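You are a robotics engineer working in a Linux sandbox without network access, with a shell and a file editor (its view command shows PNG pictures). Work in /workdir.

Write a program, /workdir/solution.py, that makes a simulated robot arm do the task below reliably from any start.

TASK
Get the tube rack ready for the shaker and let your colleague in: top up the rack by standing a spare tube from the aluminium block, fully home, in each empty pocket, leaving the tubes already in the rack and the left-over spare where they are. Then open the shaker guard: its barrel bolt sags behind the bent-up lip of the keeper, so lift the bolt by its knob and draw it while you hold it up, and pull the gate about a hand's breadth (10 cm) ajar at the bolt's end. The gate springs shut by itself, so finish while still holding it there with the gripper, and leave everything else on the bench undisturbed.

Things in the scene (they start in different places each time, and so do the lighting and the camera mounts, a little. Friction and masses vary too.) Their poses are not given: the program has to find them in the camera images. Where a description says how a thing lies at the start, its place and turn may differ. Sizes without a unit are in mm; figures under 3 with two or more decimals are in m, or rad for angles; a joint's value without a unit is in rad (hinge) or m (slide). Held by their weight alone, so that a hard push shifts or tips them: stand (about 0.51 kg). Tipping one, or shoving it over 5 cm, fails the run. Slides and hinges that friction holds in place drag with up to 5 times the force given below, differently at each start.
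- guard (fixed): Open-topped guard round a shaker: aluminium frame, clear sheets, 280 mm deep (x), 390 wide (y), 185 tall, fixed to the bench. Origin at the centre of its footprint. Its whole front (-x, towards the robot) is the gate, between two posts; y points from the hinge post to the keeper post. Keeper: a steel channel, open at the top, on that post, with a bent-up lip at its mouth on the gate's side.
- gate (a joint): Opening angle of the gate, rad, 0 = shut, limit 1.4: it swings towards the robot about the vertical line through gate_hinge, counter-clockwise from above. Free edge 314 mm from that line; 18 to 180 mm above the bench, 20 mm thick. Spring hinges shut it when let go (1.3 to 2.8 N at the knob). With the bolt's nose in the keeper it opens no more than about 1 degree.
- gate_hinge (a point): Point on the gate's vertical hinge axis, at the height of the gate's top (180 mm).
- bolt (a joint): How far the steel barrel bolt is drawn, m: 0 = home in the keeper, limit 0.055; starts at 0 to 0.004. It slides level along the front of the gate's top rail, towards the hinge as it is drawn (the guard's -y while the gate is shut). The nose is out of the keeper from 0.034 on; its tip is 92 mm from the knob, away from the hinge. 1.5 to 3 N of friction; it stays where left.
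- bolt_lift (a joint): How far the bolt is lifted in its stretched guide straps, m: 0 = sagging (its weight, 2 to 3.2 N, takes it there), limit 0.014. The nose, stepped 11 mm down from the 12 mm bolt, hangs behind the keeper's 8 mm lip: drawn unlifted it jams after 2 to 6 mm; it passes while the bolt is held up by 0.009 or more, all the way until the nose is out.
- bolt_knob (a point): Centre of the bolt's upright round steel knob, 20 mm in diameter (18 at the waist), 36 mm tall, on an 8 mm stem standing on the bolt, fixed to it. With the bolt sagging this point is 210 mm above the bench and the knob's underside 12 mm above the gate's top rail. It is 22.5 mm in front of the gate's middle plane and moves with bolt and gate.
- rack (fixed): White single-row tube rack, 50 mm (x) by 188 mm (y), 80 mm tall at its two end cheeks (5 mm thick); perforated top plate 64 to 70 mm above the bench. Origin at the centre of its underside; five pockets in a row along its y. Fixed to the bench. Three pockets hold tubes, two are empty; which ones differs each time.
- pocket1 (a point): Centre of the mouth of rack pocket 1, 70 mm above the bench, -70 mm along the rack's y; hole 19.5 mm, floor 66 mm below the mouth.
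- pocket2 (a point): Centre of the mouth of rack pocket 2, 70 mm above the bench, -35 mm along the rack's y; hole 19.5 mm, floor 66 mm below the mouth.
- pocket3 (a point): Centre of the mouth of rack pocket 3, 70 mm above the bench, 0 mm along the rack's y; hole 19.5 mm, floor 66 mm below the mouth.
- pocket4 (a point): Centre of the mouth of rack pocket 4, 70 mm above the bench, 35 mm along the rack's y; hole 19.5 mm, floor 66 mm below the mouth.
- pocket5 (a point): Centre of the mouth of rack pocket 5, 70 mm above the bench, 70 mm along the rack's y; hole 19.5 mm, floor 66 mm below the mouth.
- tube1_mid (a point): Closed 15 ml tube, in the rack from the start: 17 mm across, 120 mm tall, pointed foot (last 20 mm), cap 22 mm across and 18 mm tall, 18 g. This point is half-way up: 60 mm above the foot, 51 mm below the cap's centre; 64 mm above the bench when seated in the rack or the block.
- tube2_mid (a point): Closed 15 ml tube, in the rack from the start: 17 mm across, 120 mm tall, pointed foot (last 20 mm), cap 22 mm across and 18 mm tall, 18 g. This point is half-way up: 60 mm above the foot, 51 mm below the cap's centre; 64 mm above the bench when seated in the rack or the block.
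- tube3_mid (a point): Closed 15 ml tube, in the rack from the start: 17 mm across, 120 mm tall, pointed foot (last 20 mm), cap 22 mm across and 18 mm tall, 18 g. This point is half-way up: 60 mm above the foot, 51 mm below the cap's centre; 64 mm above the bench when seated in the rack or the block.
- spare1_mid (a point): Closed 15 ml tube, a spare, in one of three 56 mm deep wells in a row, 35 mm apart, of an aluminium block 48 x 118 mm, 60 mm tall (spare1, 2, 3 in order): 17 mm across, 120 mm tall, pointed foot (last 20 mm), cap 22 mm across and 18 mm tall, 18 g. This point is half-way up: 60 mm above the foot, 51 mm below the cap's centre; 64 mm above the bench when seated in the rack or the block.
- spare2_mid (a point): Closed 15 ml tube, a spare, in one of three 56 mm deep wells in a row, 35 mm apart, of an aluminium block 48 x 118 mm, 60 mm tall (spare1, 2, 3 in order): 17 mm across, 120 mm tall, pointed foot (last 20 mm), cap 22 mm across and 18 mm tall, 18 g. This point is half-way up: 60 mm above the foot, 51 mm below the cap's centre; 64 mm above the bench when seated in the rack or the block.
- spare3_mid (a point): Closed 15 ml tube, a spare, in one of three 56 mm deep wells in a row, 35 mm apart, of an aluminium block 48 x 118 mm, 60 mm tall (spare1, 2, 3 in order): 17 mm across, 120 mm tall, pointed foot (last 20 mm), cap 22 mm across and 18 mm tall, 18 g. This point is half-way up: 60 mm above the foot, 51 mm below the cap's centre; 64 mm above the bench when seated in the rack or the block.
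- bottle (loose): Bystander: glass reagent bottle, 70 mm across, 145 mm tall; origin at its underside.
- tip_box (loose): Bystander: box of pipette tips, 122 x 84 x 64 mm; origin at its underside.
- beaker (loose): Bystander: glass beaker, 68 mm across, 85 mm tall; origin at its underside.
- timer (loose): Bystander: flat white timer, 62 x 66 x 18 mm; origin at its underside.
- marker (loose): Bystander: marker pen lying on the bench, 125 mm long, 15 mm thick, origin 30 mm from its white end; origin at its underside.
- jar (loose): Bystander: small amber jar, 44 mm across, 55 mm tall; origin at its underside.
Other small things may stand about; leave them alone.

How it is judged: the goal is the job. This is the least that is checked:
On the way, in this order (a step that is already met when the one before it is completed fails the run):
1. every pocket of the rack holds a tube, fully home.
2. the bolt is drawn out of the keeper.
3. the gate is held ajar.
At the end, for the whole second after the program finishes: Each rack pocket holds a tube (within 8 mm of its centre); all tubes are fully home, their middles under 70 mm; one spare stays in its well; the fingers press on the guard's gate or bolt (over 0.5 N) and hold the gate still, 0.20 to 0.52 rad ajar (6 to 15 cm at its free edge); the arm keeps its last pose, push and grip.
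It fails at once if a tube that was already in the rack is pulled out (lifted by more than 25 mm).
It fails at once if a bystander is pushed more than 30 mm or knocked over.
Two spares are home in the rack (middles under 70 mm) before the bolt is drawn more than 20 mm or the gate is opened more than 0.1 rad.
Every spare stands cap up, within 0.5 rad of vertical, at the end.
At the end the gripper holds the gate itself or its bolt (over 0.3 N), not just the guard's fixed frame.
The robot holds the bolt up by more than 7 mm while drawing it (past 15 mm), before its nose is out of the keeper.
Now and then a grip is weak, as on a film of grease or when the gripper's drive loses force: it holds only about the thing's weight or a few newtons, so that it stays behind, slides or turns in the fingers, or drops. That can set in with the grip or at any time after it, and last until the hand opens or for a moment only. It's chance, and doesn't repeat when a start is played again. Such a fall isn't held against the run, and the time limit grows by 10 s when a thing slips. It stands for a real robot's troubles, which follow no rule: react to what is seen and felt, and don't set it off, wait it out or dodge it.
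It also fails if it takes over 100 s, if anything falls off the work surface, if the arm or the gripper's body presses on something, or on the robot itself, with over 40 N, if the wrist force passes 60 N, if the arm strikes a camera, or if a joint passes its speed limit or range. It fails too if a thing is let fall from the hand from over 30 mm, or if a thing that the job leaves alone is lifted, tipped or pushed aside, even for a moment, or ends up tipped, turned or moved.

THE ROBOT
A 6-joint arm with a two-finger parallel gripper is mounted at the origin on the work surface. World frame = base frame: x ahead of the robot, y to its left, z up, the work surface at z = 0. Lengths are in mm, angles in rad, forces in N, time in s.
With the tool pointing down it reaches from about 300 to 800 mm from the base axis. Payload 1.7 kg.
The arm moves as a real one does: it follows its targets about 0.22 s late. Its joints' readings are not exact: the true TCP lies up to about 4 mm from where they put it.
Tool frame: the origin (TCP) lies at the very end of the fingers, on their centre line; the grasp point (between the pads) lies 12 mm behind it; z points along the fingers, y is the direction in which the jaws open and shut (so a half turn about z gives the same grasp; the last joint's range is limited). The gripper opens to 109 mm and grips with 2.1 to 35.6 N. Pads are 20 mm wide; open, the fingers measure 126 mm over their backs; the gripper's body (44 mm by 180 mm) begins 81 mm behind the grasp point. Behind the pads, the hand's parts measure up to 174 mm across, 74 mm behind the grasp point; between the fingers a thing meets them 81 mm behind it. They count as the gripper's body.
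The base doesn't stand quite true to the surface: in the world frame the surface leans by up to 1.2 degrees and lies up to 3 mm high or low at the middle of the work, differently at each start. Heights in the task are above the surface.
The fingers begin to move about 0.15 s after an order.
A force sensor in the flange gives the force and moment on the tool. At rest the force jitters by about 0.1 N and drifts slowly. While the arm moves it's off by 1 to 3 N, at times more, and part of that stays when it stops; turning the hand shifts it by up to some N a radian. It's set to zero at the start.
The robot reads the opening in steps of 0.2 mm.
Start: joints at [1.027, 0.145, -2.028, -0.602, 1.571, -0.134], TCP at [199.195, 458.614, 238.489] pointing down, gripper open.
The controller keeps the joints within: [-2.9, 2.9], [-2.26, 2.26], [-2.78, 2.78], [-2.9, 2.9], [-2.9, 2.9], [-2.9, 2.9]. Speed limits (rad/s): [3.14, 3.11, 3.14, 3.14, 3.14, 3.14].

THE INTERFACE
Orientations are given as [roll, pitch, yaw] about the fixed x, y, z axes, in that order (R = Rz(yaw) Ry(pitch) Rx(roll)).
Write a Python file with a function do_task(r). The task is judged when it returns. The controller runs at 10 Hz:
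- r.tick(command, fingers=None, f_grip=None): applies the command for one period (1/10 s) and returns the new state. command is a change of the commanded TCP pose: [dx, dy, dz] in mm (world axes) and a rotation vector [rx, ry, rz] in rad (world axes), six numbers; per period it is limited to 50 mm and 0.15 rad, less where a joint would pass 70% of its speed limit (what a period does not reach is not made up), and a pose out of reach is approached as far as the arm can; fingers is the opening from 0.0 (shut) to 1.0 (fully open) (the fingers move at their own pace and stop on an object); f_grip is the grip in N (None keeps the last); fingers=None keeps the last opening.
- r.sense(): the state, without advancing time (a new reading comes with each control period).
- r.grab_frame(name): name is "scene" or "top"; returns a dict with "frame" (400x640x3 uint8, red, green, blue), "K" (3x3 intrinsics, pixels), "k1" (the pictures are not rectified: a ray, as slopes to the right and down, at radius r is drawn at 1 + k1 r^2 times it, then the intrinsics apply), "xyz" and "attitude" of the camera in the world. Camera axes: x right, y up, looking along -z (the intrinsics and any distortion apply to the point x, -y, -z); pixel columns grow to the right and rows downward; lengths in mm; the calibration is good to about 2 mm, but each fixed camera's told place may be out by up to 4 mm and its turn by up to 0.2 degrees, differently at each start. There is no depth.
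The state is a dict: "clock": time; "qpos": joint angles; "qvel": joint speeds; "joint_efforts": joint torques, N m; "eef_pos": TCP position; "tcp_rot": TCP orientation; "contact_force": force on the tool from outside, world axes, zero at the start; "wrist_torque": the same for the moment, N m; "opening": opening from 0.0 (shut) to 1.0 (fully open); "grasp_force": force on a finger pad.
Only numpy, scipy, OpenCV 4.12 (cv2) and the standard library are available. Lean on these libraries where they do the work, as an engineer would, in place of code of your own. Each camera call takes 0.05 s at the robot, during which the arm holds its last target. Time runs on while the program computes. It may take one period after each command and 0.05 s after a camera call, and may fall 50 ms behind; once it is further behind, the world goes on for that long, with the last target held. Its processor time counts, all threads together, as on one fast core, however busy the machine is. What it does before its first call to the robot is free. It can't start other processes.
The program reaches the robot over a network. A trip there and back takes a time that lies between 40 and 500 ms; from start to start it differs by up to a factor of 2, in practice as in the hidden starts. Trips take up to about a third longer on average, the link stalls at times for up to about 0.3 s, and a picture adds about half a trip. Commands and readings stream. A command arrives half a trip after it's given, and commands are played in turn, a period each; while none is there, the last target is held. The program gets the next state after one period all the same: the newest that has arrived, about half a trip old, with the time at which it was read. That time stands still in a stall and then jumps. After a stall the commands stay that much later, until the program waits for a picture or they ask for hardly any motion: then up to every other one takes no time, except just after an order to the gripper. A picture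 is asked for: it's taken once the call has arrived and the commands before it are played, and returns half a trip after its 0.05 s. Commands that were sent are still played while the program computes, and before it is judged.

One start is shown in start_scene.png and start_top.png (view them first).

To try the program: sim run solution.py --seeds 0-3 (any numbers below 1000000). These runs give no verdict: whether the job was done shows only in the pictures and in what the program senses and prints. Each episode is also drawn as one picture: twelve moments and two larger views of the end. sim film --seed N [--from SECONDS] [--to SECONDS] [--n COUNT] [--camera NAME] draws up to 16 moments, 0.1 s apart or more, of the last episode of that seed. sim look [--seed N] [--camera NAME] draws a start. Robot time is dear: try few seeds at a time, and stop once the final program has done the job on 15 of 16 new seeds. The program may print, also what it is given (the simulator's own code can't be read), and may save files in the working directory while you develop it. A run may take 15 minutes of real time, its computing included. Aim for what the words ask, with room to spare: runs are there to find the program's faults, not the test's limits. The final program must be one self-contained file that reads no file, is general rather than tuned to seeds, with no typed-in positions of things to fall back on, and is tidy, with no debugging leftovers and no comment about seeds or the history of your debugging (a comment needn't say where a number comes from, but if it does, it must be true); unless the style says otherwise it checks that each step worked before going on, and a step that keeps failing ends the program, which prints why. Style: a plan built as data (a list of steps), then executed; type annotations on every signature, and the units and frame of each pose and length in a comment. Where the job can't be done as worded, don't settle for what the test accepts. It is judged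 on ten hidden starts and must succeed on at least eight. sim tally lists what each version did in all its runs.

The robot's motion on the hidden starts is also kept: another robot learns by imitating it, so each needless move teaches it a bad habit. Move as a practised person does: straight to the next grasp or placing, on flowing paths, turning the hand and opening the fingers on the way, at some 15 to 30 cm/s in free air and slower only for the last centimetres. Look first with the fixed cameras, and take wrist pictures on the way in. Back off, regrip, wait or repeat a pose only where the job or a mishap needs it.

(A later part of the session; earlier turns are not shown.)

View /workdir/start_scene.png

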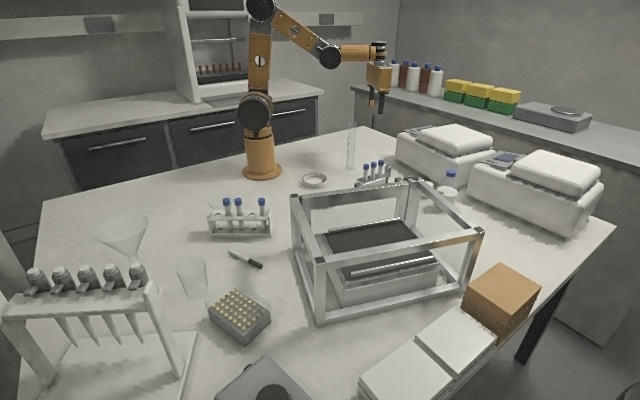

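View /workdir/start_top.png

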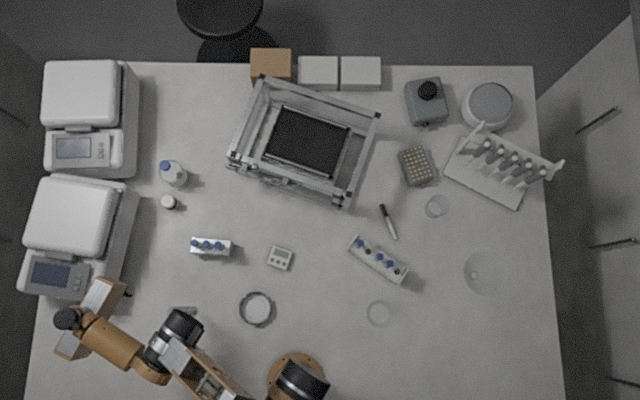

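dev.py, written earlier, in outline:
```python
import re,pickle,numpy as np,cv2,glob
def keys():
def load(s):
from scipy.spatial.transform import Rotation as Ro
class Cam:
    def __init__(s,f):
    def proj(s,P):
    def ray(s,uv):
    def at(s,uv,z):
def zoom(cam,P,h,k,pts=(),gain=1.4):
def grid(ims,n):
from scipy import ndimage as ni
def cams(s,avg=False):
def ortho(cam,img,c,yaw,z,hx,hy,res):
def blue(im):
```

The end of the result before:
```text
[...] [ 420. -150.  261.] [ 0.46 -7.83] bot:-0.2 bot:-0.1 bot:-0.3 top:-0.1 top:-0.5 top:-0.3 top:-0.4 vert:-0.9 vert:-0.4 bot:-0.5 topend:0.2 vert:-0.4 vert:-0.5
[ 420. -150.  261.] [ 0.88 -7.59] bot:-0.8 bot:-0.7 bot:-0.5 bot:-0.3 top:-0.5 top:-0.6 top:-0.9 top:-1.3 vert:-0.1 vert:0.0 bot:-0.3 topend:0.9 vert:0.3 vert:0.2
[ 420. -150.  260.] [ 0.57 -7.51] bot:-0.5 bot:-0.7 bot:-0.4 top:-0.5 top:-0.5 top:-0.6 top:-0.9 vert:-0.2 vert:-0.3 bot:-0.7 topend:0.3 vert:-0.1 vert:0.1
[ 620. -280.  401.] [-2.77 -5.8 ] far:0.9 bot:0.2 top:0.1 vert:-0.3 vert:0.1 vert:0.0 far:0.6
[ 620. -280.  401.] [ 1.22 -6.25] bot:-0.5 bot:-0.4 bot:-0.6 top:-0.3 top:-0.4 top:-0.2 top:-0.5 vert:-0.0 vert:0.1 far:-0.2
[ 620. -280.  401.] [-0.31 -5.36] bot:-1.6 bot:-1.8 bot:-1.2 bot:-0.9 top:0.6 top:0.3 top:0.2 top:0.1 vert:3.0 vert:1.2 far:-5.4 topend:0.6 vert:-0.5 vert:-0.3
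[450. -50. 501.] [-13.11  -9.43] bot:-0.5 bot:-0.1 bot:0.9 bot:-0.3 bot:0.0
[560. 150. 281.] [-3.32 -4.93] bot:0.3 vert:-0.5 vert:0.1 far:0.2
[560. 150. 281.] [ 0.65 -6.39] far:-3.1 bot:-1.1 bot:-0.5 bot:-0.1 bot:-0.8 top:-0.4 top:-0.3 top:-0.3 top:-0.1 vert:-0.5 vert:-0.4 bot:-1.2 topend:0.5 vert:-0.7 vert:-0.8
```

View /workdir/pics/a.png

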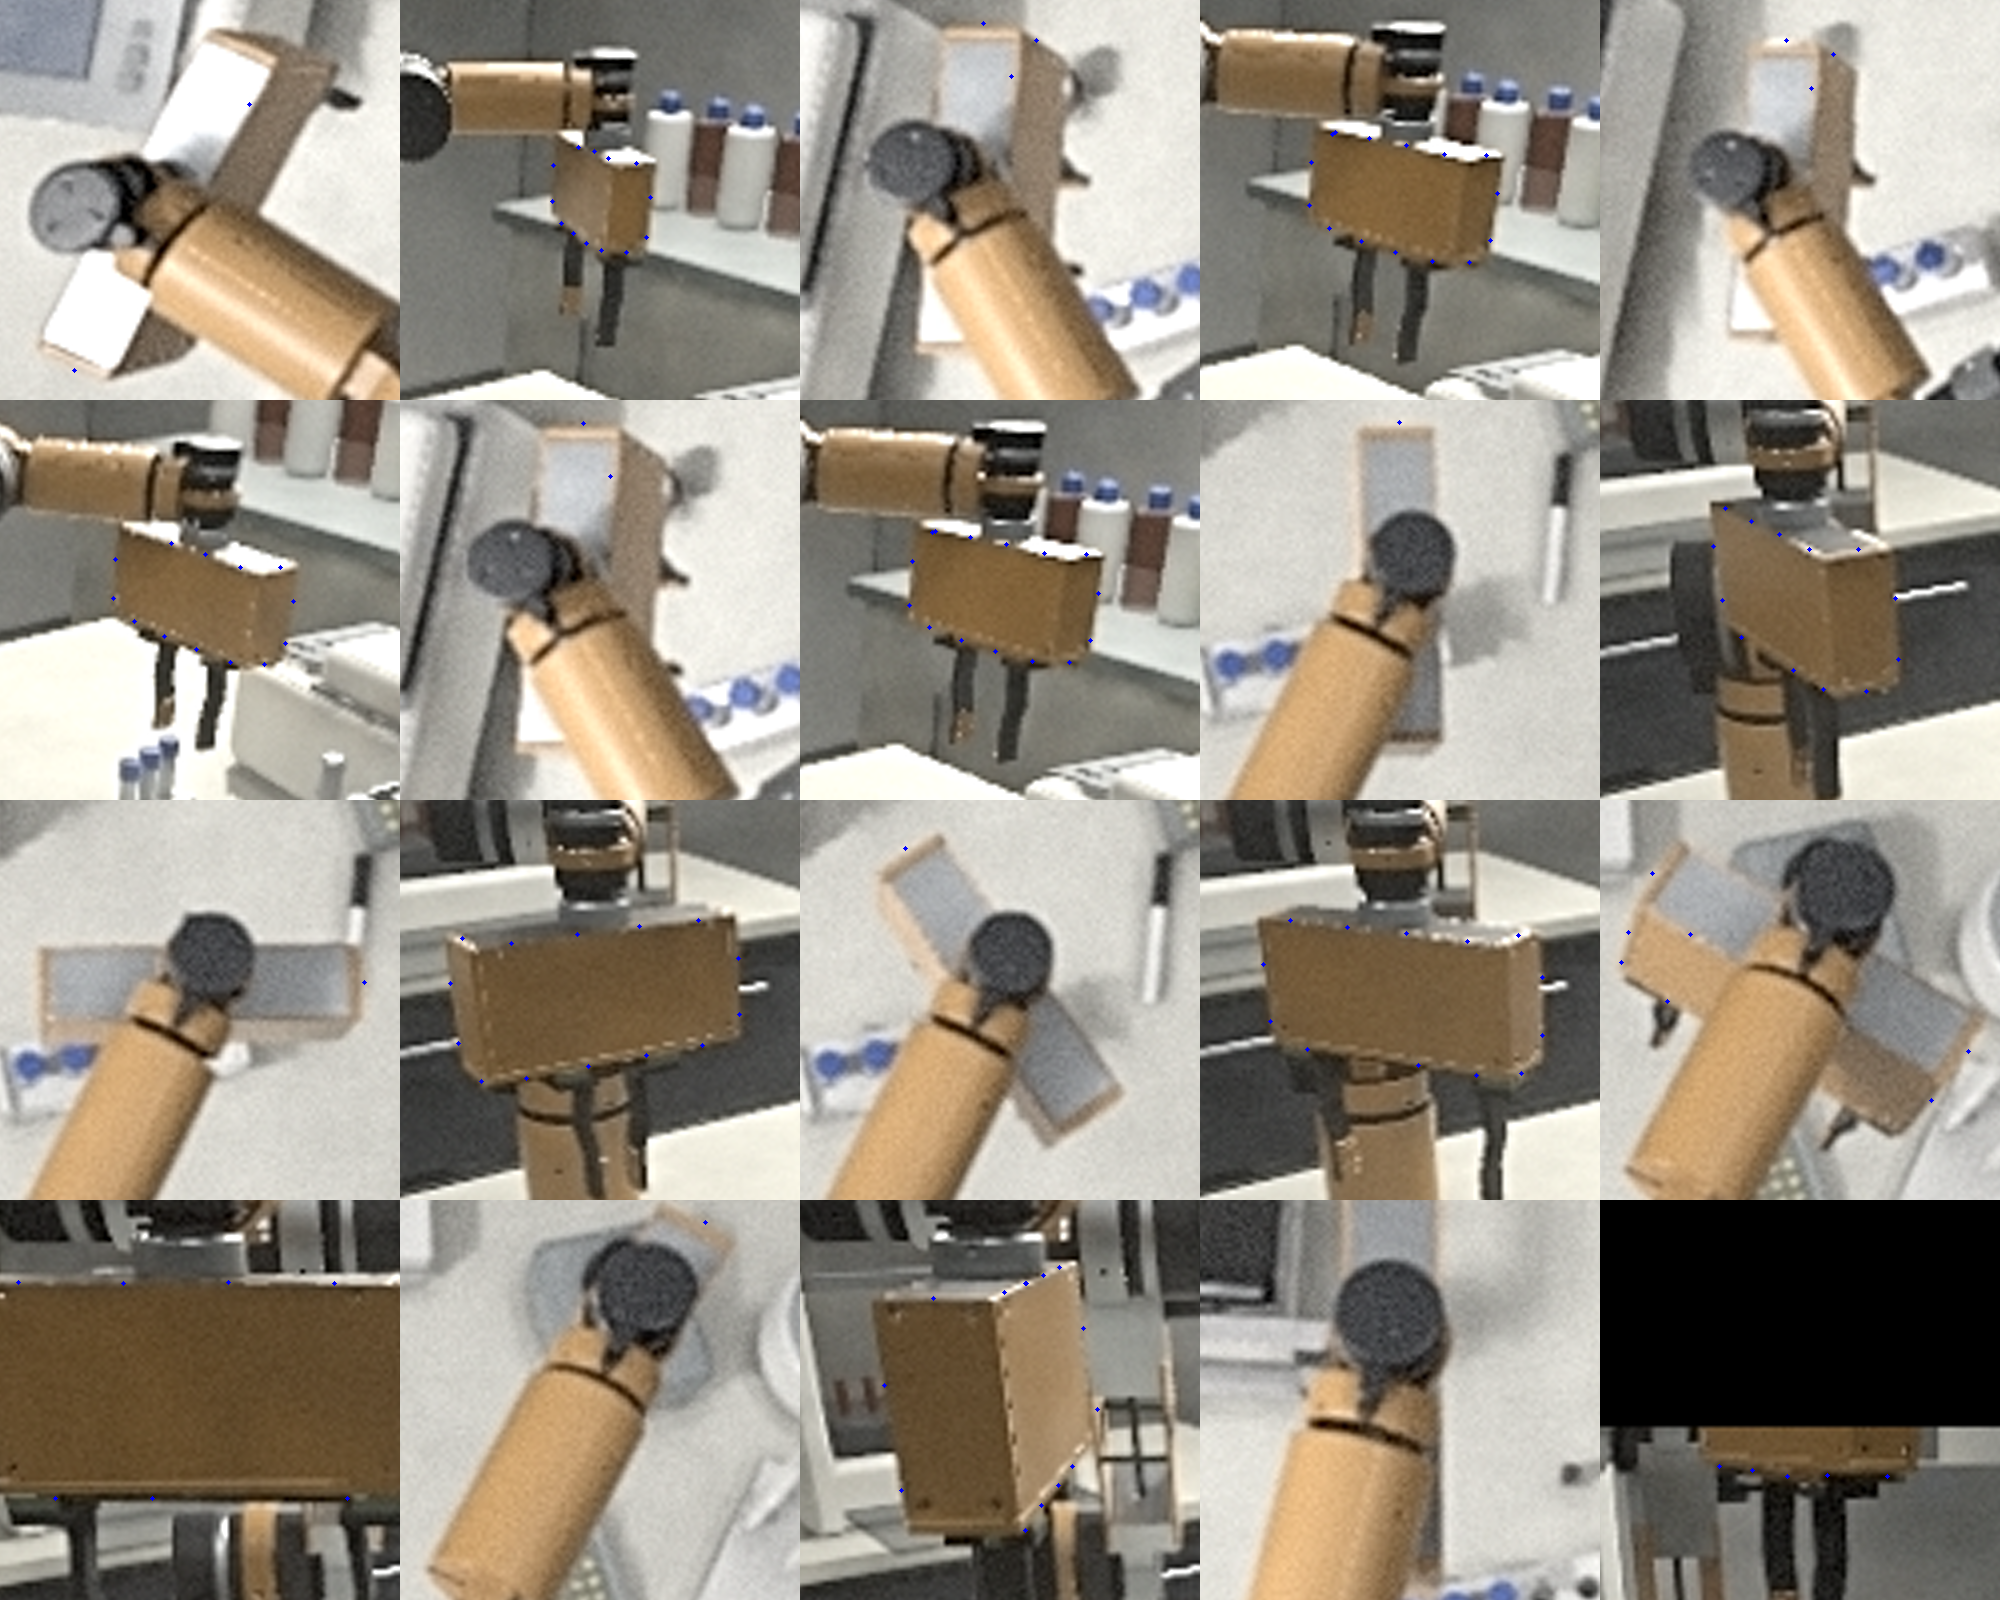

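```bash
cd /workdir; python3 - <<'E'
from dev import *
p=np.array([198.96,458.23,237.67]);R=Ro.from_euler('xyz',[-3.14131,0.00194,1.16101]).as_matrix()
ims=[]
for s in range(12):
    t,sc=cams(s)
    pts=[p+R@[x,y,-z] for x in(-22,22) for y in (-90,90) for z in (103,186)]+[p+R@[24*np.cos(a),24*np.sin(a),-272] for a in np.arange(12)*np.pi/6]
    ims.append(zoom(t,p+[0,0,170],52,4.5,pts))
cv2.imwrite('pics/a.png',grid(ims,4))
E
```

View /workdir/pics/a.png

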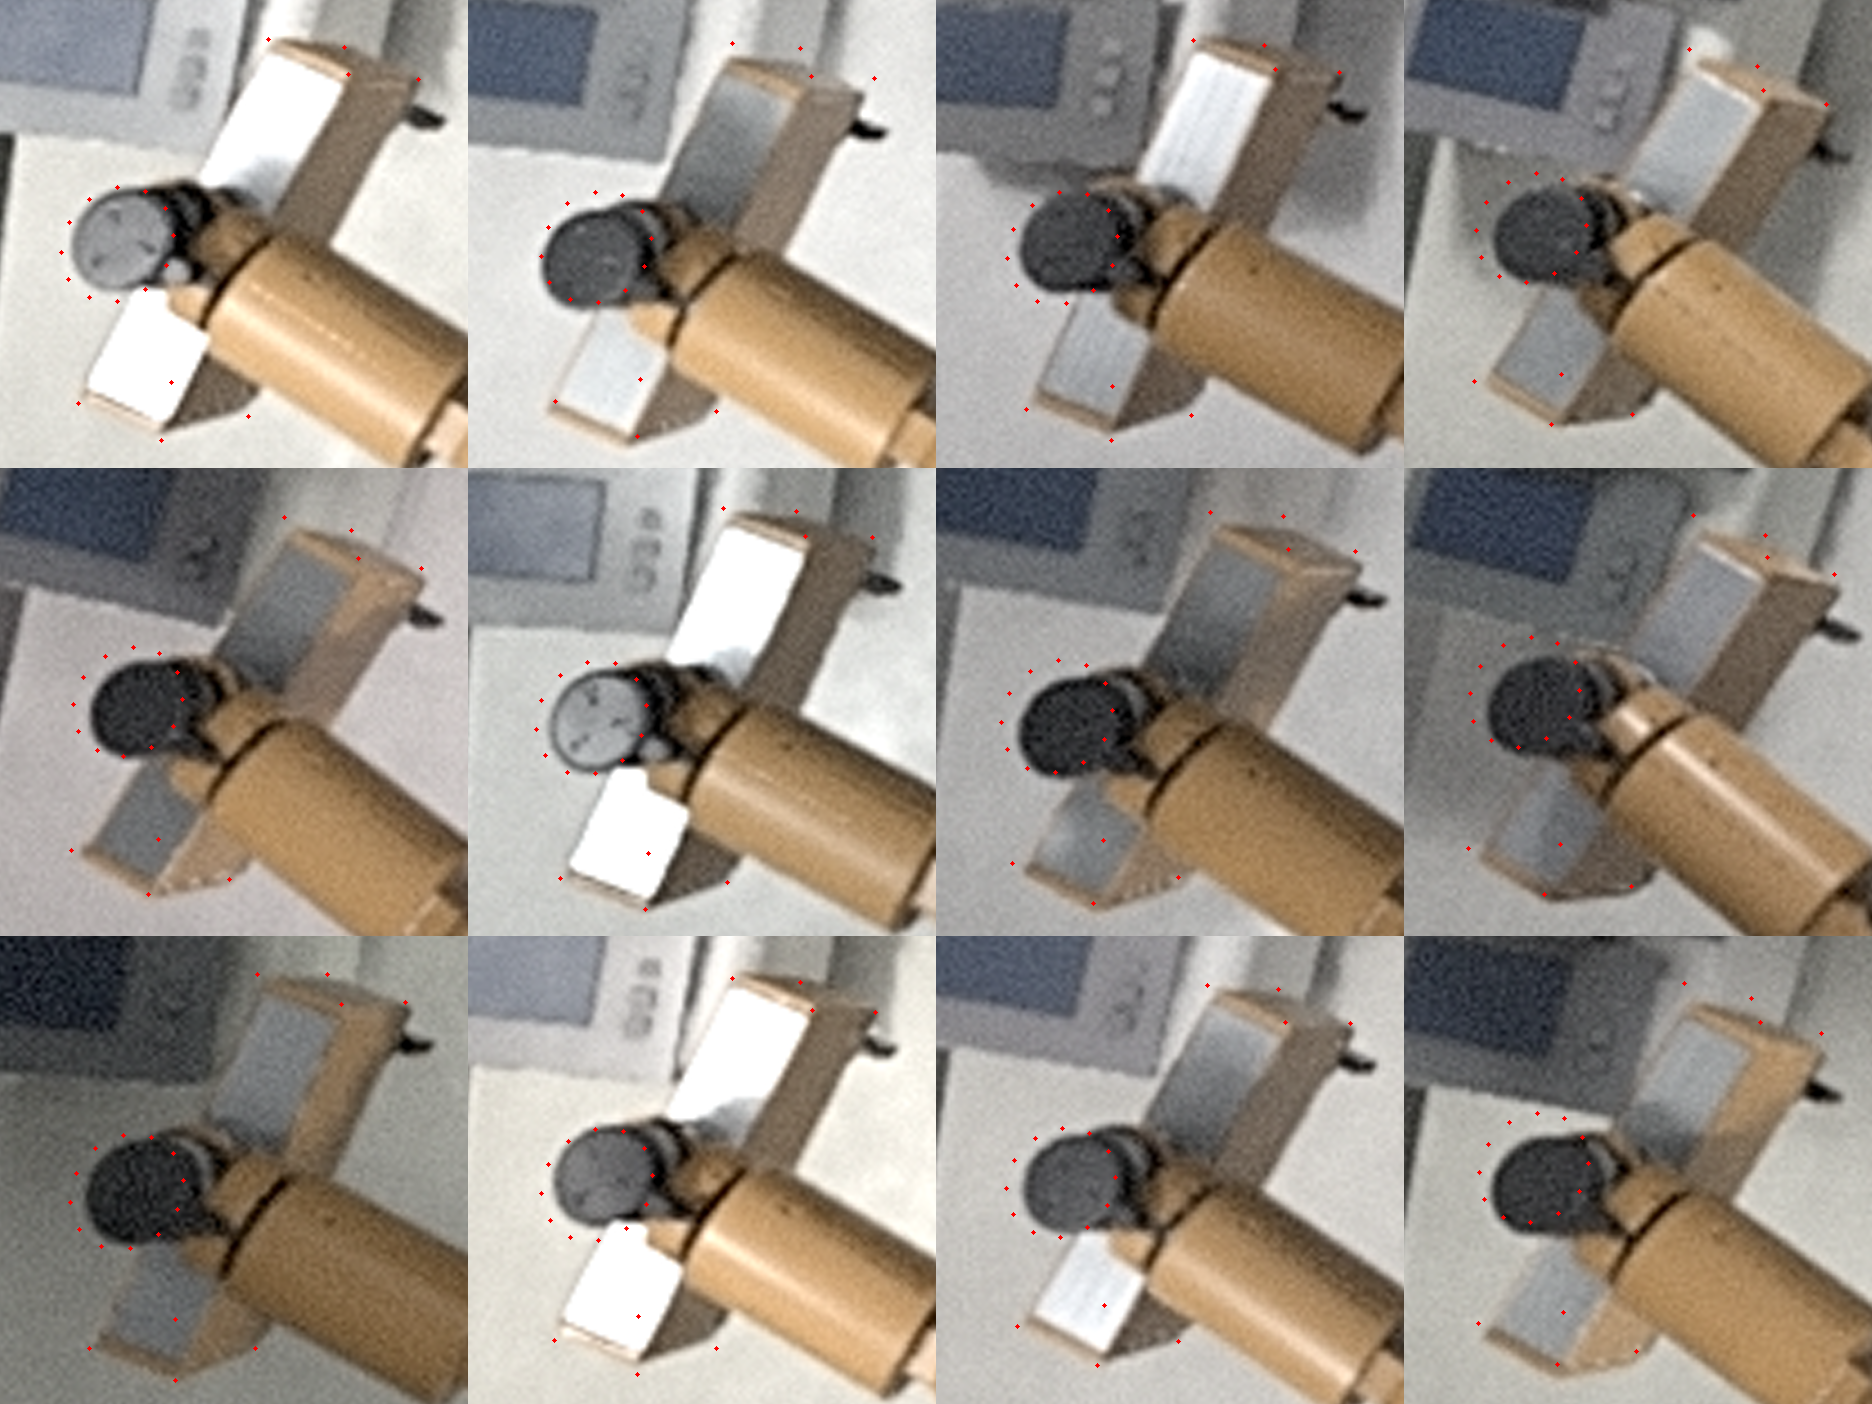

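```bash
cd /workdir; cat > per.py <<'E'
from __future__ import annotations

import itertools
from dataclasses import dataclass, field
from typing import Any, Callable

import cv2
import numpy as np
from scipy import ndimage, optimize
from scipy.spatial.transform import Rotation

Array = np.ndarray
State = dict[str, Any]

# ---- Shapes of things: mm, each in the thing's own frame, z above the bench ----
PITCH = 35.0                      # between pockets, and between wells, along y
CAP_Z = 115.0                     # centre of a seated tube's cap
CAP_RADIUS = 11.0
CAP_HEIGHT = 18.0
MOUTH_Z = 70.0                    # mouth of a pocket
HOLE_RADIUS = 9.75
GUARD_HALF = np.array([140.0, 195.0])
GUARD_TOP = 185.0
POST_CAPS = np.array([[130.0, 185.0], [130.0, -185.0], [-130.0, -185.0], [-130.0, 176.0]])
POST_CAP_HALF = 8.5
PLATFORM_Z = 90.0                 # the shaker's black platform, in the middle of the guard
PLATFORM_SIZE = np.array([156.0, 225.0])

# ---- Shape of the hand: mm, tool frame, heights counted back from the TCP ----
BODY_HALF = np.array([21.0, 88.0])      # the orange box
BODY_SPAN = (103.0, 186.0)
DISC_HEIGHT = 267.0                     # dark disc on top of the wrist
DISC_RADIUS = 22.5

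UP = np.array([0.0, 0.0, 1.0])
BODIES = ("guard", "rack", "block")
CAMERAS = ("top", "scene")


class StepFailed(Exception):
    """A step could not be done; the message says why."""


def turn(yaw: float) -> Array:
    """Rotation matrix for `yaw` rad about z."""
    c, s = np.cos(yaw), np.sin(yaw)
    return np.array([[c, -s, 0.0], [s, c, 0.0], [0.0, 0.0, 1.0]])


def unit(v: Array) -> Array:
    return v / np.linalg.norm(v, axis=-1, keepdims=True)


def circle(radius: float, count: int = 24) -> Array:
    """Points of a level circle about the origin, in the unit of `radius`."""
    a = np.arange(count) * 2 * np.pi / count
    return radius * np.c_[np.cos(a), np.sin(a), 0 * a]


@dataclass
class Camera:
    """Pinhole camera with radial distortion; points are in mm, world frame."""
    intrinsics: Array
    k1: float
    centre: Array
    axes: Array                   # columns: image right, image down, forward

    @staticmethod
    def told(shot: dict[str, Any]) -> Camera:
        axes = Rotation.from_euler("xyz", shot["attitude"]).as_matrix() * [1, -1, -1]
        return Camera(np.array(shot["K"]), shot["k1"], np.array(shot["xyz"], float), axes)

    def moved(self, error: Array) -> Camera:
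        """This camera shifted by error[:3] (mm) and turned by error[3:] (rad), world axes."""
        return Camera(self.intrinsics, self.k1, self.centre + error[:3],
                      cv2.Rodrigues(error[3:])[0] @ self.axes)

    def project(self, points: Array) -> Array:
        q = (points - self.centre) @ self.axes
        x = q[..., :2] / q[..., 2:]
        x = x * (1 + self.k1 * (x * x).sum(-1, keepdims=True))
        return x * self.intrinsics.diagonal()[:2] + self.intrinsics[:2, 2]

    def on_level(self, pixels: Array, z: float) -> Array:
        """Where the pixels' rays meet the level plane at height z."""
        x = cv2.undistortPoints(np.array(pixels, float).reshape(-1, 1, 2), self.intrinsics,
                                np.array([self.k1, 0.0, 0.0, 0.0]))[:, 0]
        rays = np.c_[x, np.ones(len(x))] @ self.axes.T
        return self.centre + rays * (z - self.centre[2]) / rays[:, 2:]


class Picture:
    """A frame split into the channels in which the landmarks stand out."""

    def __init__(self, shot: dict[str, Any]) -> None:
        red, green, blue = cv2.split(shot["frame"].astype(np.float32))
        self.grey = 0.3 * red + 0.59 * green + 0.11 * blue
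        self.dark = -100 * np.log(self.grey + 30)
        self.blue = blue - green - np.maximum(green - red - 0.4 * (blue - green), 0)
        self.orange = red - blue


@dataclass
class Outline:
    """Pixels on a landmark's edge, with their outward normals in the image."""
    pixels: Array
    normals: Array

    @staticmethod
    def of(camera: Camera, points: Array, tangents: Array, inside: Array) -> Outline:
        """From edge points, their directions and a point within (mm, world frame)."""
        pixels = camera.project(points)
        normals = unit(camera.project(points + tangents) - pixels) @ [[0, -1], [1, 0]]
        outward = np.sign(((pixels - camera.project(inside)) * normals).sum(-1, keepdims=True))
        return Outline(pixels, normals * outward)

    def contrast(self, channel: Array, shifts: Array) -> Array:
        """Mean fall of `channel` across the outline, for each shift (pixels)."""
        at = (self.pixels + shifts[:, None]).astype(np.float32)
        step = self.normals.astype(np.float32)
        inner, outer = (cv2.remap(channel, at + k * step, None, cv2.INTER_CUBIC,
                                  borderMode=cv2.BORDER_REPLICATE) for k in (-0.9, 0.9))
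        return (inner - outer).mean(-1)


def shift_grid(reach: float, step: float) -> Array:
    line = np.arange(-reach, reach + step / 2, step)
    return np.stack(np.meshgrid(line, line), -1).reshape(-1, 2)


def match(channel: Array, outline: Outline, reach: float) -> tuple[Array, float]:
    """The shift (pixels, within `reach`) at which the outline fits best, and its contrast."""
    best = np.zeros(2)
    for grid in (shift_grid(reach, 0.5), shift_grid(0.4, 0.1)):
        scores = outline.contrast(channel, best + grid)
        best = best + grid[scores.argmax()]
    return best, float(scores.max())


def ring_outline(camera: Camera, centre: Array, radius: float) -> Outline:
    """A level circle (mm, world frame)."""
    rim = circle(radius)
    return Outline.of(camera, centre + rim, np.cross(UP, rim) / radius, centre)


def polygon_outline(camera: Camera, sides: list[tuple[Array, Array]], inside: Array,
                    spacing: float) -> Outline:
    """Straight sides (pairs of ends; mm, world frame), sampled every `spacing` mm."""
    points, tangents = [], []
    for a, b in sides:
        count = max(2, round(np.linalg.norm(b - a) / spacing))
        points += [a + (b - a) * (i + 1) / (count + 1) for i in range(count)]
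        tangents += [unit(b - a)] * count
    return Outline.of(camera, np.array(points), np.array(tangents), inside)


def cap_outline(camera: Camera, centre: Array) -> Outline:
    """Silhouette of an upright tube's cap centred at `centre` (mm, world frame)."""
    rims = np.vstack([circle(CAP_RADIUS) + s * UP * CAP_HEIGHT / 2 for s in (-1, 1)])
    pixels = camera.project(centre + rims)
    normals = circle(1.0)[:, :2]
    support = (pixels @ normals.T).max(0)
    middle = camera.project(centre)
    return Outline(middle + normals * (support - normals @ middle)[:, None], normals)


def disc_outline(camera: Camera, centre: Array) -> Outline:
    """The part of the wrist disc's rim that is seen against the background."""
    ring, spokes = ring_outline(camera, centre, DISC_RADIUS), circle(1.0)[:, :2]
    free = (spokes @ unit(-centre[:2]) < 0.6) & (spokes @ unit((camera.centre - centre)[:2]) < 0.2)
    return Outline(ring.pixels[free], ring.normals[free])


def body_outline(camera: Camera, tcp: Array, axes: Array) -> Outline:
    """Border of the hand's orange sides that face the camera (tcp in mm, world frame)."""
    corners = BODY_HALF * np.array([[1, 1], [1, -1], [-1, -1], [-1, 1]])
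    low, high = (tcp + np.c_[corners, np.full(4, -h)] @ axes.T for h in BODY_SPAN)
    middle = (low + high).mean(0) / 2
    facing = [(low[i - 1] + low[i] - 2 * low.mean(0)) @ (camera.centre - low[i]) > 0
              for i in range(4)]
    sides = [(rim[i - 1], rim[i]) for i in range(4) if facing[i] for rim in (low, high)]
    sides += [(low[i], high[i]) for i in range(4) if facing[i] != facing[(i + 1) % 4]]
    return polygon_outline(camera, sides, middle, 5.0)


@dataclass
class Sighting:
    """A point of a body (mm, body frame; world frame for the hand) seen at a pixel."""
    camera: str
    body: str
    point: Array
    pixel: Array
    sigma: float                  # pixels


class Survey:
    """Joint least-squares estimate of camera errors, bench plane and the things' poses.

    The hand is sighted too, so the result is in the frame of the arm's own readings.
    Parameters: 6 per camera (mm, rad), bench height (mm) and its two slopes,
    then x, y (mm) and yaw (rad) per body, all in the world frame.
    """
    PRIOR = np.array(([3.0] * 3 + [0.0025] * 3) * 2 + [3.0, 0.012, 0.012])

    def __init__(self, told: dict[str, Camera], poses: dict[str, Array]) -> None:
        self.told = told
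        self.params = np.concatenate([np.zeros(15)] + [poses[b] for b in BODIES])
        self.pivot = np.mean([poses[b][:2] for b in BODIES], axis=0)
        self.sightings: list[Sighting] = []

    def camera(self, name: str) -> Camera:
        i = 6 * CAMERAS.index(name)
        return self.told[name].moved(self.params[i:i + 6])

    def pose(self, body: str) -> Array:
        i = 15 + 3 * BODIES.index(body)
        return self.params[i:i + 3]

    def normal(self) -> Array:
        return unit(np.r_[-self.params[13:15], 1.0])

    def world(self, body: str, points: Array) -> Array:
        """Body-frame points in the world frame (mm)."""
        points = np.asarray(points, float)
        if body == "hand":
            return points
        x, y, yaw = self.pose(body)
        foot = (points * [1, 1, 0]) @ turn(yaw).T + [x, y, 0.0]
        foot[..., 2] = self.params[12] + (foot[..., :2] - self.pivot) @ self.params[13:15]
        return foot + points[..., 2:] * self.normal()

    def local(self, body: str, points: Array) -> Array:
        """World-frame points in the body's frame (mm), ignoring the bench's lean."""
        return (points - self.world(body, np.zeros(3))) @ turn(self.pose(body)[2])

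    def sight(self, name: str, body: str, point: Array, shift: Array, sigma: float) -> None:
        """Record that `point` is seen `shift` pixels from where it is now expected."""
        pixel = self.camera(name).project(self.world(body, point)) + shift
        self.sightings.append(Sighting(name, body, np.array(point, float), pixel, sigma))

    def solve(self) -> None:
        groups = []
        for name, body in itertools.product(CAMERAS, BODIES + ("hand",)):
            seen = [s for s in self.sightings if (s.camera, s.body) == (name, body)]
            if seen:
                groups.append((name, body, np.array([s.point for s in seen]),
                               np.array([s.pixel for s in seen]),
                               np.array([[s.sigma] for s in seen])))

        def residuals(params: Array) -> Array:
            self.params = params
            cameras = {name: self.camera(name) for name in CAMERAS}
            misses = np.vstack([(cameras[name].project(self.world(body, points)) - pixels) / sigma
                                for name, body, points, pixels, sigma in groups])
            softened = misses / (1 + (misses ** 2).sum(1, keepdims=True) / 6) ** 0.35
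            return np.r_[params[:15] / self.PRIOR, softened.ravel()]

        scale = np.r_[self.PRIOR, [3.0, 3.0, 0.02] * len(BODIES)]
        self.params = optimize.least_squares(residuals, self.params, x_scale=scale,
                                             ftol=1e-3, max_nfev=12).x


# ---------------------------------------------------------------- finding things

def slot(index: float, z: float) -> Array:
    """Point at height z over pocket or well `index` (0 = middle); mm, body frame."""
    return np.array([0.0, PITCH * index, z])


def find_caps(camera: Camera, picture: Picture) -> Array:
    """Centres of cap-sized blue spots (mm, world frame, taken to be at cap height)."""
    spots = cv2.GaussianBlur(picture.blue, (0, 0), 1.5) - cv2.GaussianBlur(picture.blue, (0, 0), 4)
    rows, cols = np.nonzero((spots == cv2.dilate(spots, np.ones((7, 7)))) & (spots > 3.5))
    order = np.argsort(-spots[rows, cols])[:24]
    caps = []
    for guess in camera.on_level(np.c_[cols, rows][order], CAP_Z):
        shift, _ = match(picture.blue, cap_outline(camera, guess), 1.0)
        caps.append(camera.on_level(camera.project(guess) + shift, CAP_Z)[0])
    return np.array(caps)


def find_rows(caps: Array) -> list[tuple[Array, Array]]:
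    """Sets of three caps in line at the pitch, best first.

    Each is the pose (mm, mm, rad; world frame) of the first cap, with y along
    the row, and the three caps' whole numbers of pitches from it.
    """
    found = []
    near = np.linalg.norm(caps[:, None] - caps, axis=-1) < 4.3 * PITCH
    for trio in itertools.combinations(range(len(caps)), 3):
        if not near[np.ix_(trio, trio)].all():
            continue
        xy = caps[list(trio), :2]
        along = np.linalg.svd(xy - xy.mean(0))[2][0]
        along = along * np.sign(along[1])
        xy = xy[np.argsort(xy @ along)]
        steps = np.round((xy - xy[0]) @ along / PITCH)
        origins = xy - np.outer(steps * PITCH, along)
        misfit = np.abs(origins - origins.mean(0)).max()
        if misfit < 3.0 and np.diff(steps).min() >= 1:
            pose = np.r_[origins.mean(0), np.arctan2(-along[0], along[1])]
            found.append((max(trio), set(trio), pose, steps.astype(int)))
    rows, used = [], set()
    for _, trio, pose, steps in sorted(found, key=lambda row: row[0]):
        if not trio & used:
            used |= trio
            rows.append((pose, steps))
    return rows


def along_row(pose: Array, pitches: float) -> Array:
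    """`pose` (mm, mm, rad; world frame) moved along its own y."""
    return pose + turn(pose[2]) @ slot(pitches, 0.0)


def hole_contrast(camera: Camera, picture: Picture, pose: Array) -> float:
    """How plainly an empty pocket shows at `pose`: it must be darker than all round it."""
    ring = ring_outline(camera, np.r_[pose[:2], MOUTH_Z], HOLE_RADIUS)
    return match(picture.dark, ring, 1.0)[1]


def find_rack_and_block(camera: Camera, picture: Picture) -> tuple[Array, list[int], Array]:
    """Pose of the rack, its filled pockets (-2..2), and pose of the block (mm, rad, world)."""
    rows = find_rows(find_caps(camera, picture))[:2]
    options = []
    for (pose, steps), (block, block_steps) in itertools.permutations(rows, 2):
        if block_steps[-1] != 2:
            continue
        for first in range(-2, 3 - steps[-1]):
            rack, filled = along_row(pose, -first), [first + int(k) for k in steps]
            holes = [hole_contrast(camera, picture, along_row(rack, k))
                     for k in range(-2, 3) if k not in filled]
            options.append((np.sqrt(np.maximum(holes, 0)).sum(), rack, filled, along_row(block, 1)))
    if not options:
        raise StepFailed("the rack's and the block's tubes were not both found")
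    options.sort(key=lambda o:-o[0]); DBG['rack']=[round(float(o[0]),1) for o in options]
    return max(options, key=lambda option: option[0])[1:]


def post_outline(camera: Camera, centre: Array, yaw: float) -> Outline:
    """The dark square on top of one of the guard's posts (mm, rad; world frame)."""
    corners = centre + circle(POST_CAP_HALF * np.sqrt(2), 4) @ turn(yaw + np.pi / 4).T
    return polygon_outline(camera, [(corners[i - 1], corners[i]) for i in range(4)], centre, 4.0)


def find_guard(camera: Camera, picture: Picture) -> Array:
    """Rough pose of the guard (mm, mm, rad; world frame) from the shaker and the posts."""
    grey = cv2.GaussianBlur(picture.grey, (0, 0), 1.0)
    options = []
    for level in (0.35, 0.45, 0.55, 0.65):
        mask = cv2.morphologyEx((grey < level * np.median(grey)).astype(np.uint8),
                                cv2.MORPH_OPEN, np.ones((7, 7)))
        for contour in cv2.findContours(mask, cv2.RETR_LIST, cv2.CHAIN_APPROX_SIMPLE)[0]:
            border = camera.on_level(contour[:, 0], PLATFORM_Z)[:, :2].astype(np.float32)
            centre, size, angle = cv2.minAreaRect(border)
            misfit = np.abs(np.sort(size) / PLATFORM_SIZE - 1).max()
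            fill = cv2.contourArea(border) / max(size[0] * size[1], 1.0)
            if misfit < 0.2 and fill > 0.8:
                yaw = np.radians(angle + 90 * (size[0] > size[1]))
                options.append((misfit + 1 - fill, np.r_[centre, (yaw + np.pi / 2) % np.pi - np.pi / 2]))
    if not options:
        raise StepFailed("the shaker in its guard was not found")
    rough = min(options, key=lambda option: option[0])[1]
    fits = []
    for yaw in rough[2] + np.linspace(-0.045, 0.045, 7):
        posts = np.c_[POST_CAPS, np.full(4, GUARD_TOP)] @ turn(yaw).T + np.r_[rough[:2], 0.0]
        squares = [post_outline(camera, post, yaw) for post in posts]
        grid = shift_grid(8.0, 1.0)
        scores = sum(np.sqrt(np.maximum(s.contrast(picture.dark, grid), 0)) for s in squares)
        middle = camera.project(np.r_[rough[:2], GUARD_TOP]) + grid[scores.argmax()]
        fits.append((scores.max(), np.r_[camera.on_level(middle, GUARD_TOP)[0, :2], yaw]))
    return max(fits, key=lambda fit: fit[0])[1]


def behind_guard(survey: Survey, name: str, point: Array) -> bool:
    """Whether the guard stands between a camera and `point` (mm, world frame)."""
    ray = survey.local("guard", np.linspace(point, survey.camera(name).centre, 120))
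    return bool(((np.abs(ray[:, :2]) < GUARD_HALF + [25, 5]).all(1) & (ray[:, 2] < GUARD_TOP + 15)).any())


def sight_hand(survey: Survey, pictures: dict[str, Picture], state: State, reach: float) -> None:
    """Record where the cameras see the resting hand, within `reach` pixels of expected."""
    tcp, axes = state["eef_pos"], Rotation.from_euler("xyz", state["tcp_rot"]).as_matrix()
    for name, picture in pictures.items():
        if name == "top":
            point = tcp - axes[:, 2] * DISC_HEIGHT
            shift, contrast = match(picture.dark, disc_outline(survey.camera(name), point), reach)
        else:
            point = tcp - axes[:, 2] * np.mean(BODY_SPAN)
            shift, contrast = match(picture.orange, body_outline(survey.camera(name), tcp, axes), reach)
        DBG.setdefault('hand',[]).append((name,shift,contrast))
        if contrast > 12:
            survey.sight(name, "hand", point, shift, 0.35)


def sight_things(survey: Survey, name: str, picture: Picture, tubes: dict[str, list[int]],
                 reach: float) -> None:
    """Record where one camera sees the tubes' caps and the guard's posts."""
    camera = survey.camera(name)
    marks = {"guard": (picture.dark, 12.0, [(p, post_outline(camera, survey.world("guard", p), survey.pose("guard")[2]))
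                                      for p in np.c_[POST_CAPS, np.full(4, GUARD_TOP)]])}
    for body, slots in tubes.items():
        caps = [slot(k, CAP_Z) for k in slots]
        marks[body] = (picture.blue, 4.0, [(p, cap_outline(camera, survey.world(body, p))) for p in caps
                                      if not behind_guard(survey, name, survey.world(body, p))])
    for body, (channel, least, outlines) in marks.items():
        if not outlines:
            continue
        grid = shift_grid(reach, 1.0)
        common = grid[sum(o.contrast(channel, grid) for _, o in outlines).argmax()]
        for point, outline in outlines:
            shift, contrast = match(channel, Outline(outline.pixels + common, outline.normals), 2.0)
            DBG.setdefault(name+body,[]).append(round(contrast))
            if contrast > least:
                survey.sight(name, body, point, common + shift, 0.3)

DBG={}
def survey_bench(shots: dict[str, dict[str, Any]], state: State) -> tuple[Survey, list[int]]:
    """Locate everything from one frame per camera; also gives the filled pockets."""
    told = {name: Camera.told(shot) for name, shot in shots.items()}
    pictures = {name: Picture(shot) for name, shot in shots.items()}
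    rack, filled, block = find_rack_and_block(told["top"], pictures["top"])
    survey = Survey(told, {"guard": find_guard(told["top"], pictures["top"]), "rack": rack, "block": block})
    tubes = {"rack": filled, "block": [-1, 0, 1]}
    sight_hand(survey, pictures, state, 7.0)
    sight_things(survey, "top", pictures["top"], tubes, 1.0)
    survey.solve()
    sight_things(survey, "scene", pictures["scene"], tubes, 6.0)
    survey.solve()
    return survey, filled
E
cat > t1.py <<'E'
from dev import *
import per,time,sys
S0={'eef_pos':np.array([199.1,458.45,238.0]),'tcp_rot':np.array([-3.1414,0.001,1.16101])}
def run(s,j=0):
    f=load(s); per.DBG.clear(); return per.survey_bench({'top':f[j][1],'scene':f[j+1][1]},S0)
def resid(sv): return [(x.camera,x.body,x.point,sv.camera(x.camera).project(sv.world(x.body,x.point))-x.pixel) for x in sv.sightings]
if __name__=='__main__':
    H=[];acc={}
    for s in sorted(keys()):
        t=time.process_time(); sv,fl=run(s); t=time.process_time()-t
        r=resid(sv); e=np.array([np.linalg.norm(x[3]) for x in r])
        print(s,'%.2fs'%t,fl,sv.params[12],np.degrees(sv.params[13:15]),sv.params[15:],'rms %.2f max %.2f'%(np.sqrt((e**2).mean()),e.max()),r[e.argmax()][:3])
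        print('    ',{k:v for k,v in per.DBG.items() if k!='hand'},[round(x[2]) for x in per.DBG['hand']])
        H.append(np.r_[per.DBG['hand'][0][1],per.DBG['hand'][1][1],sv.params[12:15]*[1,57,57]])
        for x in r:
            if x[1]=='guard' or x[1]=='hand': acc.setdefault((x[0],x[1],tuple(x[2].round())),[]).append(x[3])
            else: acc.setdefault((x[0],x[1]),[]).append(x[3])
    print(np.array(H),np.mean(H,0),np.std(H,0))
    for k,v in acc.items(): print(k[:2],np.array(k[2:]),len(v),np.mean(v,0),np.std(v,0))
E
python3 t1.py
```

```text
0 0.11s [0, 1, 2] 3.3288240101528777 [-0.17  0.43] [ 763.86  161.41   -0.08  437.16 -115.53    0.18  359.14  326.06    0.29] rms 0.83 max 2.57 ('scene', 'block', array([  0.,   0., 115.]))
     {'rack': [14.0, 8.4, 4.5, 4.4, 2.9, 2.1], 'topguard': [74, 67, 66, 76], 'toprack': [16, 17, 16], 'topblock': [13, 13, 14], 'sceneguard': [39, 12, 45, 35], 'scenerack': [11, 10, 13], 'sceneblock': [10, 8, 9]} [47, 11]
1 0.11s [-2, 0, 2] 1.0993798176304341 [-0.92 -0.02] [733.59 169.68   0.42 453.32 -92.68  -0.04 327.31 332.45  -0.18] rms 0.40 max 1.17 ('scene', 'hand', array([199.18, 458.57, 382.5 ]))
     {'rack': [13.8], 'topguard': [70, 52, 55, 58], 'toprack': [19, 19, 20], 'topblock': [16, 15, 15], 'sceneguard': [56, 57, 47, 29], 'scenerack': [13, 13, 15], 'sceneblock': [12, 9, 9]} [79, 15]
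2 0.10s [-2, 0, 2] 3.4553943043605004 [0.13 0.91] [ 681.72  124.51    0.24  418.77 -233.49    0.19  373.29  275.32   -0.06] rms 0.35 max 0.80 ('top', 'guard', array([-130., -185.,  185.]))
     {'rack': [9.9], 'topguard': [90, 62, 67, 61], 'toprack': [13, 12, 14], 'topblock': [13, 11, 11], 'sceneguard': [68, 78, 96, 58], 'scenerack': [15, 14, 16], 'sceneblock': [12]} [64, 13]
3 0.10s [-2, -1, 1] 2.178066691704368 [0.91 0.37] [ 731.92  -11.33   -0.03  438.44 -230.53    0.52  424.55  298.45    0.06] rms 0.43 max 0.95 ('scene', 'guard', array([-130.,  176.,  185.]))
     {'rack': [9.7, 7.1], 'topguard': [73, 56, 65, 61], 'toprack': [14, 15, 15], 'topblock': [12, 13, 13], 'sceneguard': [76, 74, 90, 65], 'scenerack': [16, 16, 18], 'sceneblock': [12, 11, 15]} [48, 17]
4 0.12s [-1, 0, 2] 5.360055929529448 [-0.83 -0.14] [ 799.31   38.14   -0.1   435.77 -134.6    -0.1   404.79  264.73   -0.2 ] rms 0.51 max 1.45 ('top', 'guard', array([130., 185., 185.]))
     {'rack': [8.9, 6.9], 'topguard': [27, 78, 66, 65], 'toprack': [14, 14, 13], 'topblock': [11, 10, 8], 'sceneguard': [63, 66, 65, 43], 'scenerack': [11, 11, 11], 'sceneblock': [8, 8, 7]} [87, 17]
5 0.11s [-2, -1, 1] 2.5145414670195207 [-0.19  0.93] [ 723.48   51.86   -0.21  406.35 -216.17   -0.32  427.41  293.45   -0.09] rms 0.38 max 0.93 ('scene', 'hand', array([199.18, 458.57, 382.5 ]))
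     {'rack': [12.9, 8.1], 'topguard': [73, 71, 62, 61], 'toprack': [14, 13, 14], 'topblock': [16, 14, 16], 'sceneguard': [30, 59, 71, 32], 'scenerack': [15, 15, 16], 'sceneblock': [13, 8, 12]} [53, 13]
6 0.10s [-2, 0, 1] 3.9960309204388222 [-0.74  0.33] [758.39  46.82  -0.17 474.07 -85.85   0.1  450.64 319.04   0.07] rms 0.49 max 1.08 ('scene', 'block', array([  0.,  35., 115.]))
     {'rack': [10.7, 5.9], 'topguard': [63, 54, 49, 47], 'toprack': [11, 11, 10], 'topblock': [8, 8, 9], 'sceneguard': [58, 69, 56, 43], 'scenerack': [11, 11], 'sceneblock': [10, 5, 7]} [87, 14]
7 0.11s [-2, 1, 2] 5.0587427103166815 [0.32 0.95] [ 748.13    4.8     0.12  454.87 -143.8     0.48  451.92  272.16   -0.05] rms 0.35 max 0.72 ('scene', 'hand', array([199.18, 458.57, 382.5 ]))
     {'rack': [12.8], 'topguard': [50, 70, 54, 60], 'toprack': [15, 15, 14], 'topblock': [14, 14, 14], 'sceneguard': [21, 69, 59, 46], 'scenerack': [17, 15, 13]} [57, 14]
8 0.11s [-2, -1, 0] 1.6804170848724833 [-0.45 -0.1 ] [ 721.97   50.74   -0.08  447.97 -212.93   -0.48  473.48  287.13   -0.36] rms 0.35 max 1.06 ('scene', 'hand', array([199.18, 458.57, 382.5 ]))
     {'rack': [12.2, 6.2, 3.1, 3.0, 2.1, 1.0], 'topguard': [79, 83, 63, 63], 'toprack': [14, 14, 14], 'topblock': [13, 12, 13], 'sceneguard': [59, 82, 72, 46], 'scenerack': [16, 14, 15]} [63, 14]
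9 0.10s [-2, -1, 1] 2.526427885949425 [-1.01 -0.22] [ 795.64   12.92    0.06  441.65 -171.     -0.76  428.78  213.34   -0.4 ] rms 0.36 max 0.93 ('top', 'guard', array([-130., -185.,  185.]))
     {'rack': [10.7, 8.5], 'topguard': [68, 55, 62, 60], 'toprack': [14, 14, 14], 'topblock': [14, 13, 14], 'sceneguard': [35, 29, 84, 32], 'scenerack': [15, 15, 18], 'sceneblock': [14, 13, 13]} [62, 15]
10 0.11s [-2, -1, 1] -0.13040880664098436 [-0.69  0.51] [803.35   6.2   -0.09 457.59 -64.64   0.36 497.4  282.93  -0.08] rms 0.36 max 0.67 ('top', 'guard', array([-130.,  176.,  185.]))
     {'rack': [13.0, 8.7], 'topguard': [44, 70, 58, 54], 'toprack': [13, 12, 13], 'topblock': [13, 12, 13], 'sceneguard': [62, 46, 37, 43], 'scenerack': [10, 9, 10], 'sceneblock': [10, 4, 10]} [67, 11]
11 0.11s [-2, -1, 1] 0.07355773840037816 [ 0.22 -0.24] [ 797.88  -14.84   -0.08  373.39 -285.58    0.19  406.16  373.53    0.14] rms 0.72 max 3.10 ('scene', 'block', array([  0.,   0., 115.]))
     {'rack': [9.2, 5.7], 'topguard': [42, 68, 67, 61], 'toprack': [19, 19, 21], 'topblock': [16, 14, 14], 'sceneguard': [75, 76, 77, 55], 'scenerack': [18, 17, 17], 'sceneblock': [17, 12, 11]} [83, 20]
[[ 0.1  -0.8  -0.4  -0.9   3.33 -0.17  0.42]
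 [-1.8   3.1  -0.4   1.9   1.1  -0.91 -0.02]
 [ 0.8  -1.4  -0.2   1.3   3.46  0.12  0.91]
 [ 2.    1.2  -0.7   2.    2.18  0.91  0.37]
 [ 2.    1.8  -1.1   0.2   5.36 -0.83 -0.14]
 [ 0.7   0.9  -0.7   1.4   2.51 -0.19  0.92]
 [ 2.2   2.7  -1.    1.1   4.   -0.74  0.33]
 [ 2.    3.1   0.2   0.8   5.06  0.32  0.95]
 [ 1.7   0.2   0.5   2.8   1.68 -0.45 -0.1 ]
 [ 0.7  -1.8  -0.3   1.    2.53 -1.01 -0.22]
 [ 1.8   0.4   0.3   1.5  -0.13 -0.69  0.51]
 [ 1.    3.6  -1.8   1.1   0.07  0.22 -0.24]] [ 1.1   1.08 -0.47  1.18  2.6  -0.28  0.31] [1.09 1.75 0.62 0.89 1.68 0.57 0.43]
('top', 'hand') [[199. 459. 505.]] 12 [-0.03 -0.19] [0.04 0.11]
('top', 'guard') [[130. 185. 185.]] 12 [-0.11 -0.19] [0.12 0.43]
('top', 'guard') [[ 130. -185.  185.]] 12 [-0.09  0.02] [0.15 0.19]
('top', 'guard') [[-130. -185.  185.]] 12 [0.57 0.13] [0.2  0.15]
('top', 'guard') [[-130.  176.  185.]] 12 [-0.41  0.03] [0.16 0.2 ]
('top', 'rack') [] 36 [0.01 0.01] [0.14 0.11]
('top', 'block') [] 36 [0.04 0.04] [0.16 0.13]
('scene', 'guard') [[130. 185. 185.]] 12 [-0.03  0.12] [0.12 0.1 ]
('scene', 'guard') [[ 130. -185.  185.]] 12 [-0.01 -0.23] [0.35 0.57]
('scene', 'guard') [[-130. -185.  185.]] 12 [-0.47  0.18] [0.21 0.16]
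('scene', 'guard') [[-130.  176.  185.]] 12 [ 0.28 -0.  ] [0.36 0.11]
('scene', 'rack') [] 35 [0.02 0.01] [0.2  0.25]
('scene', 'block') [] 27 [ 0.3  -0.09] [0.67 0.52]
('scene', 'hand') [[199. 459. 382.]] 10 [-0.28 -0.63] [0.18 0.29]
```

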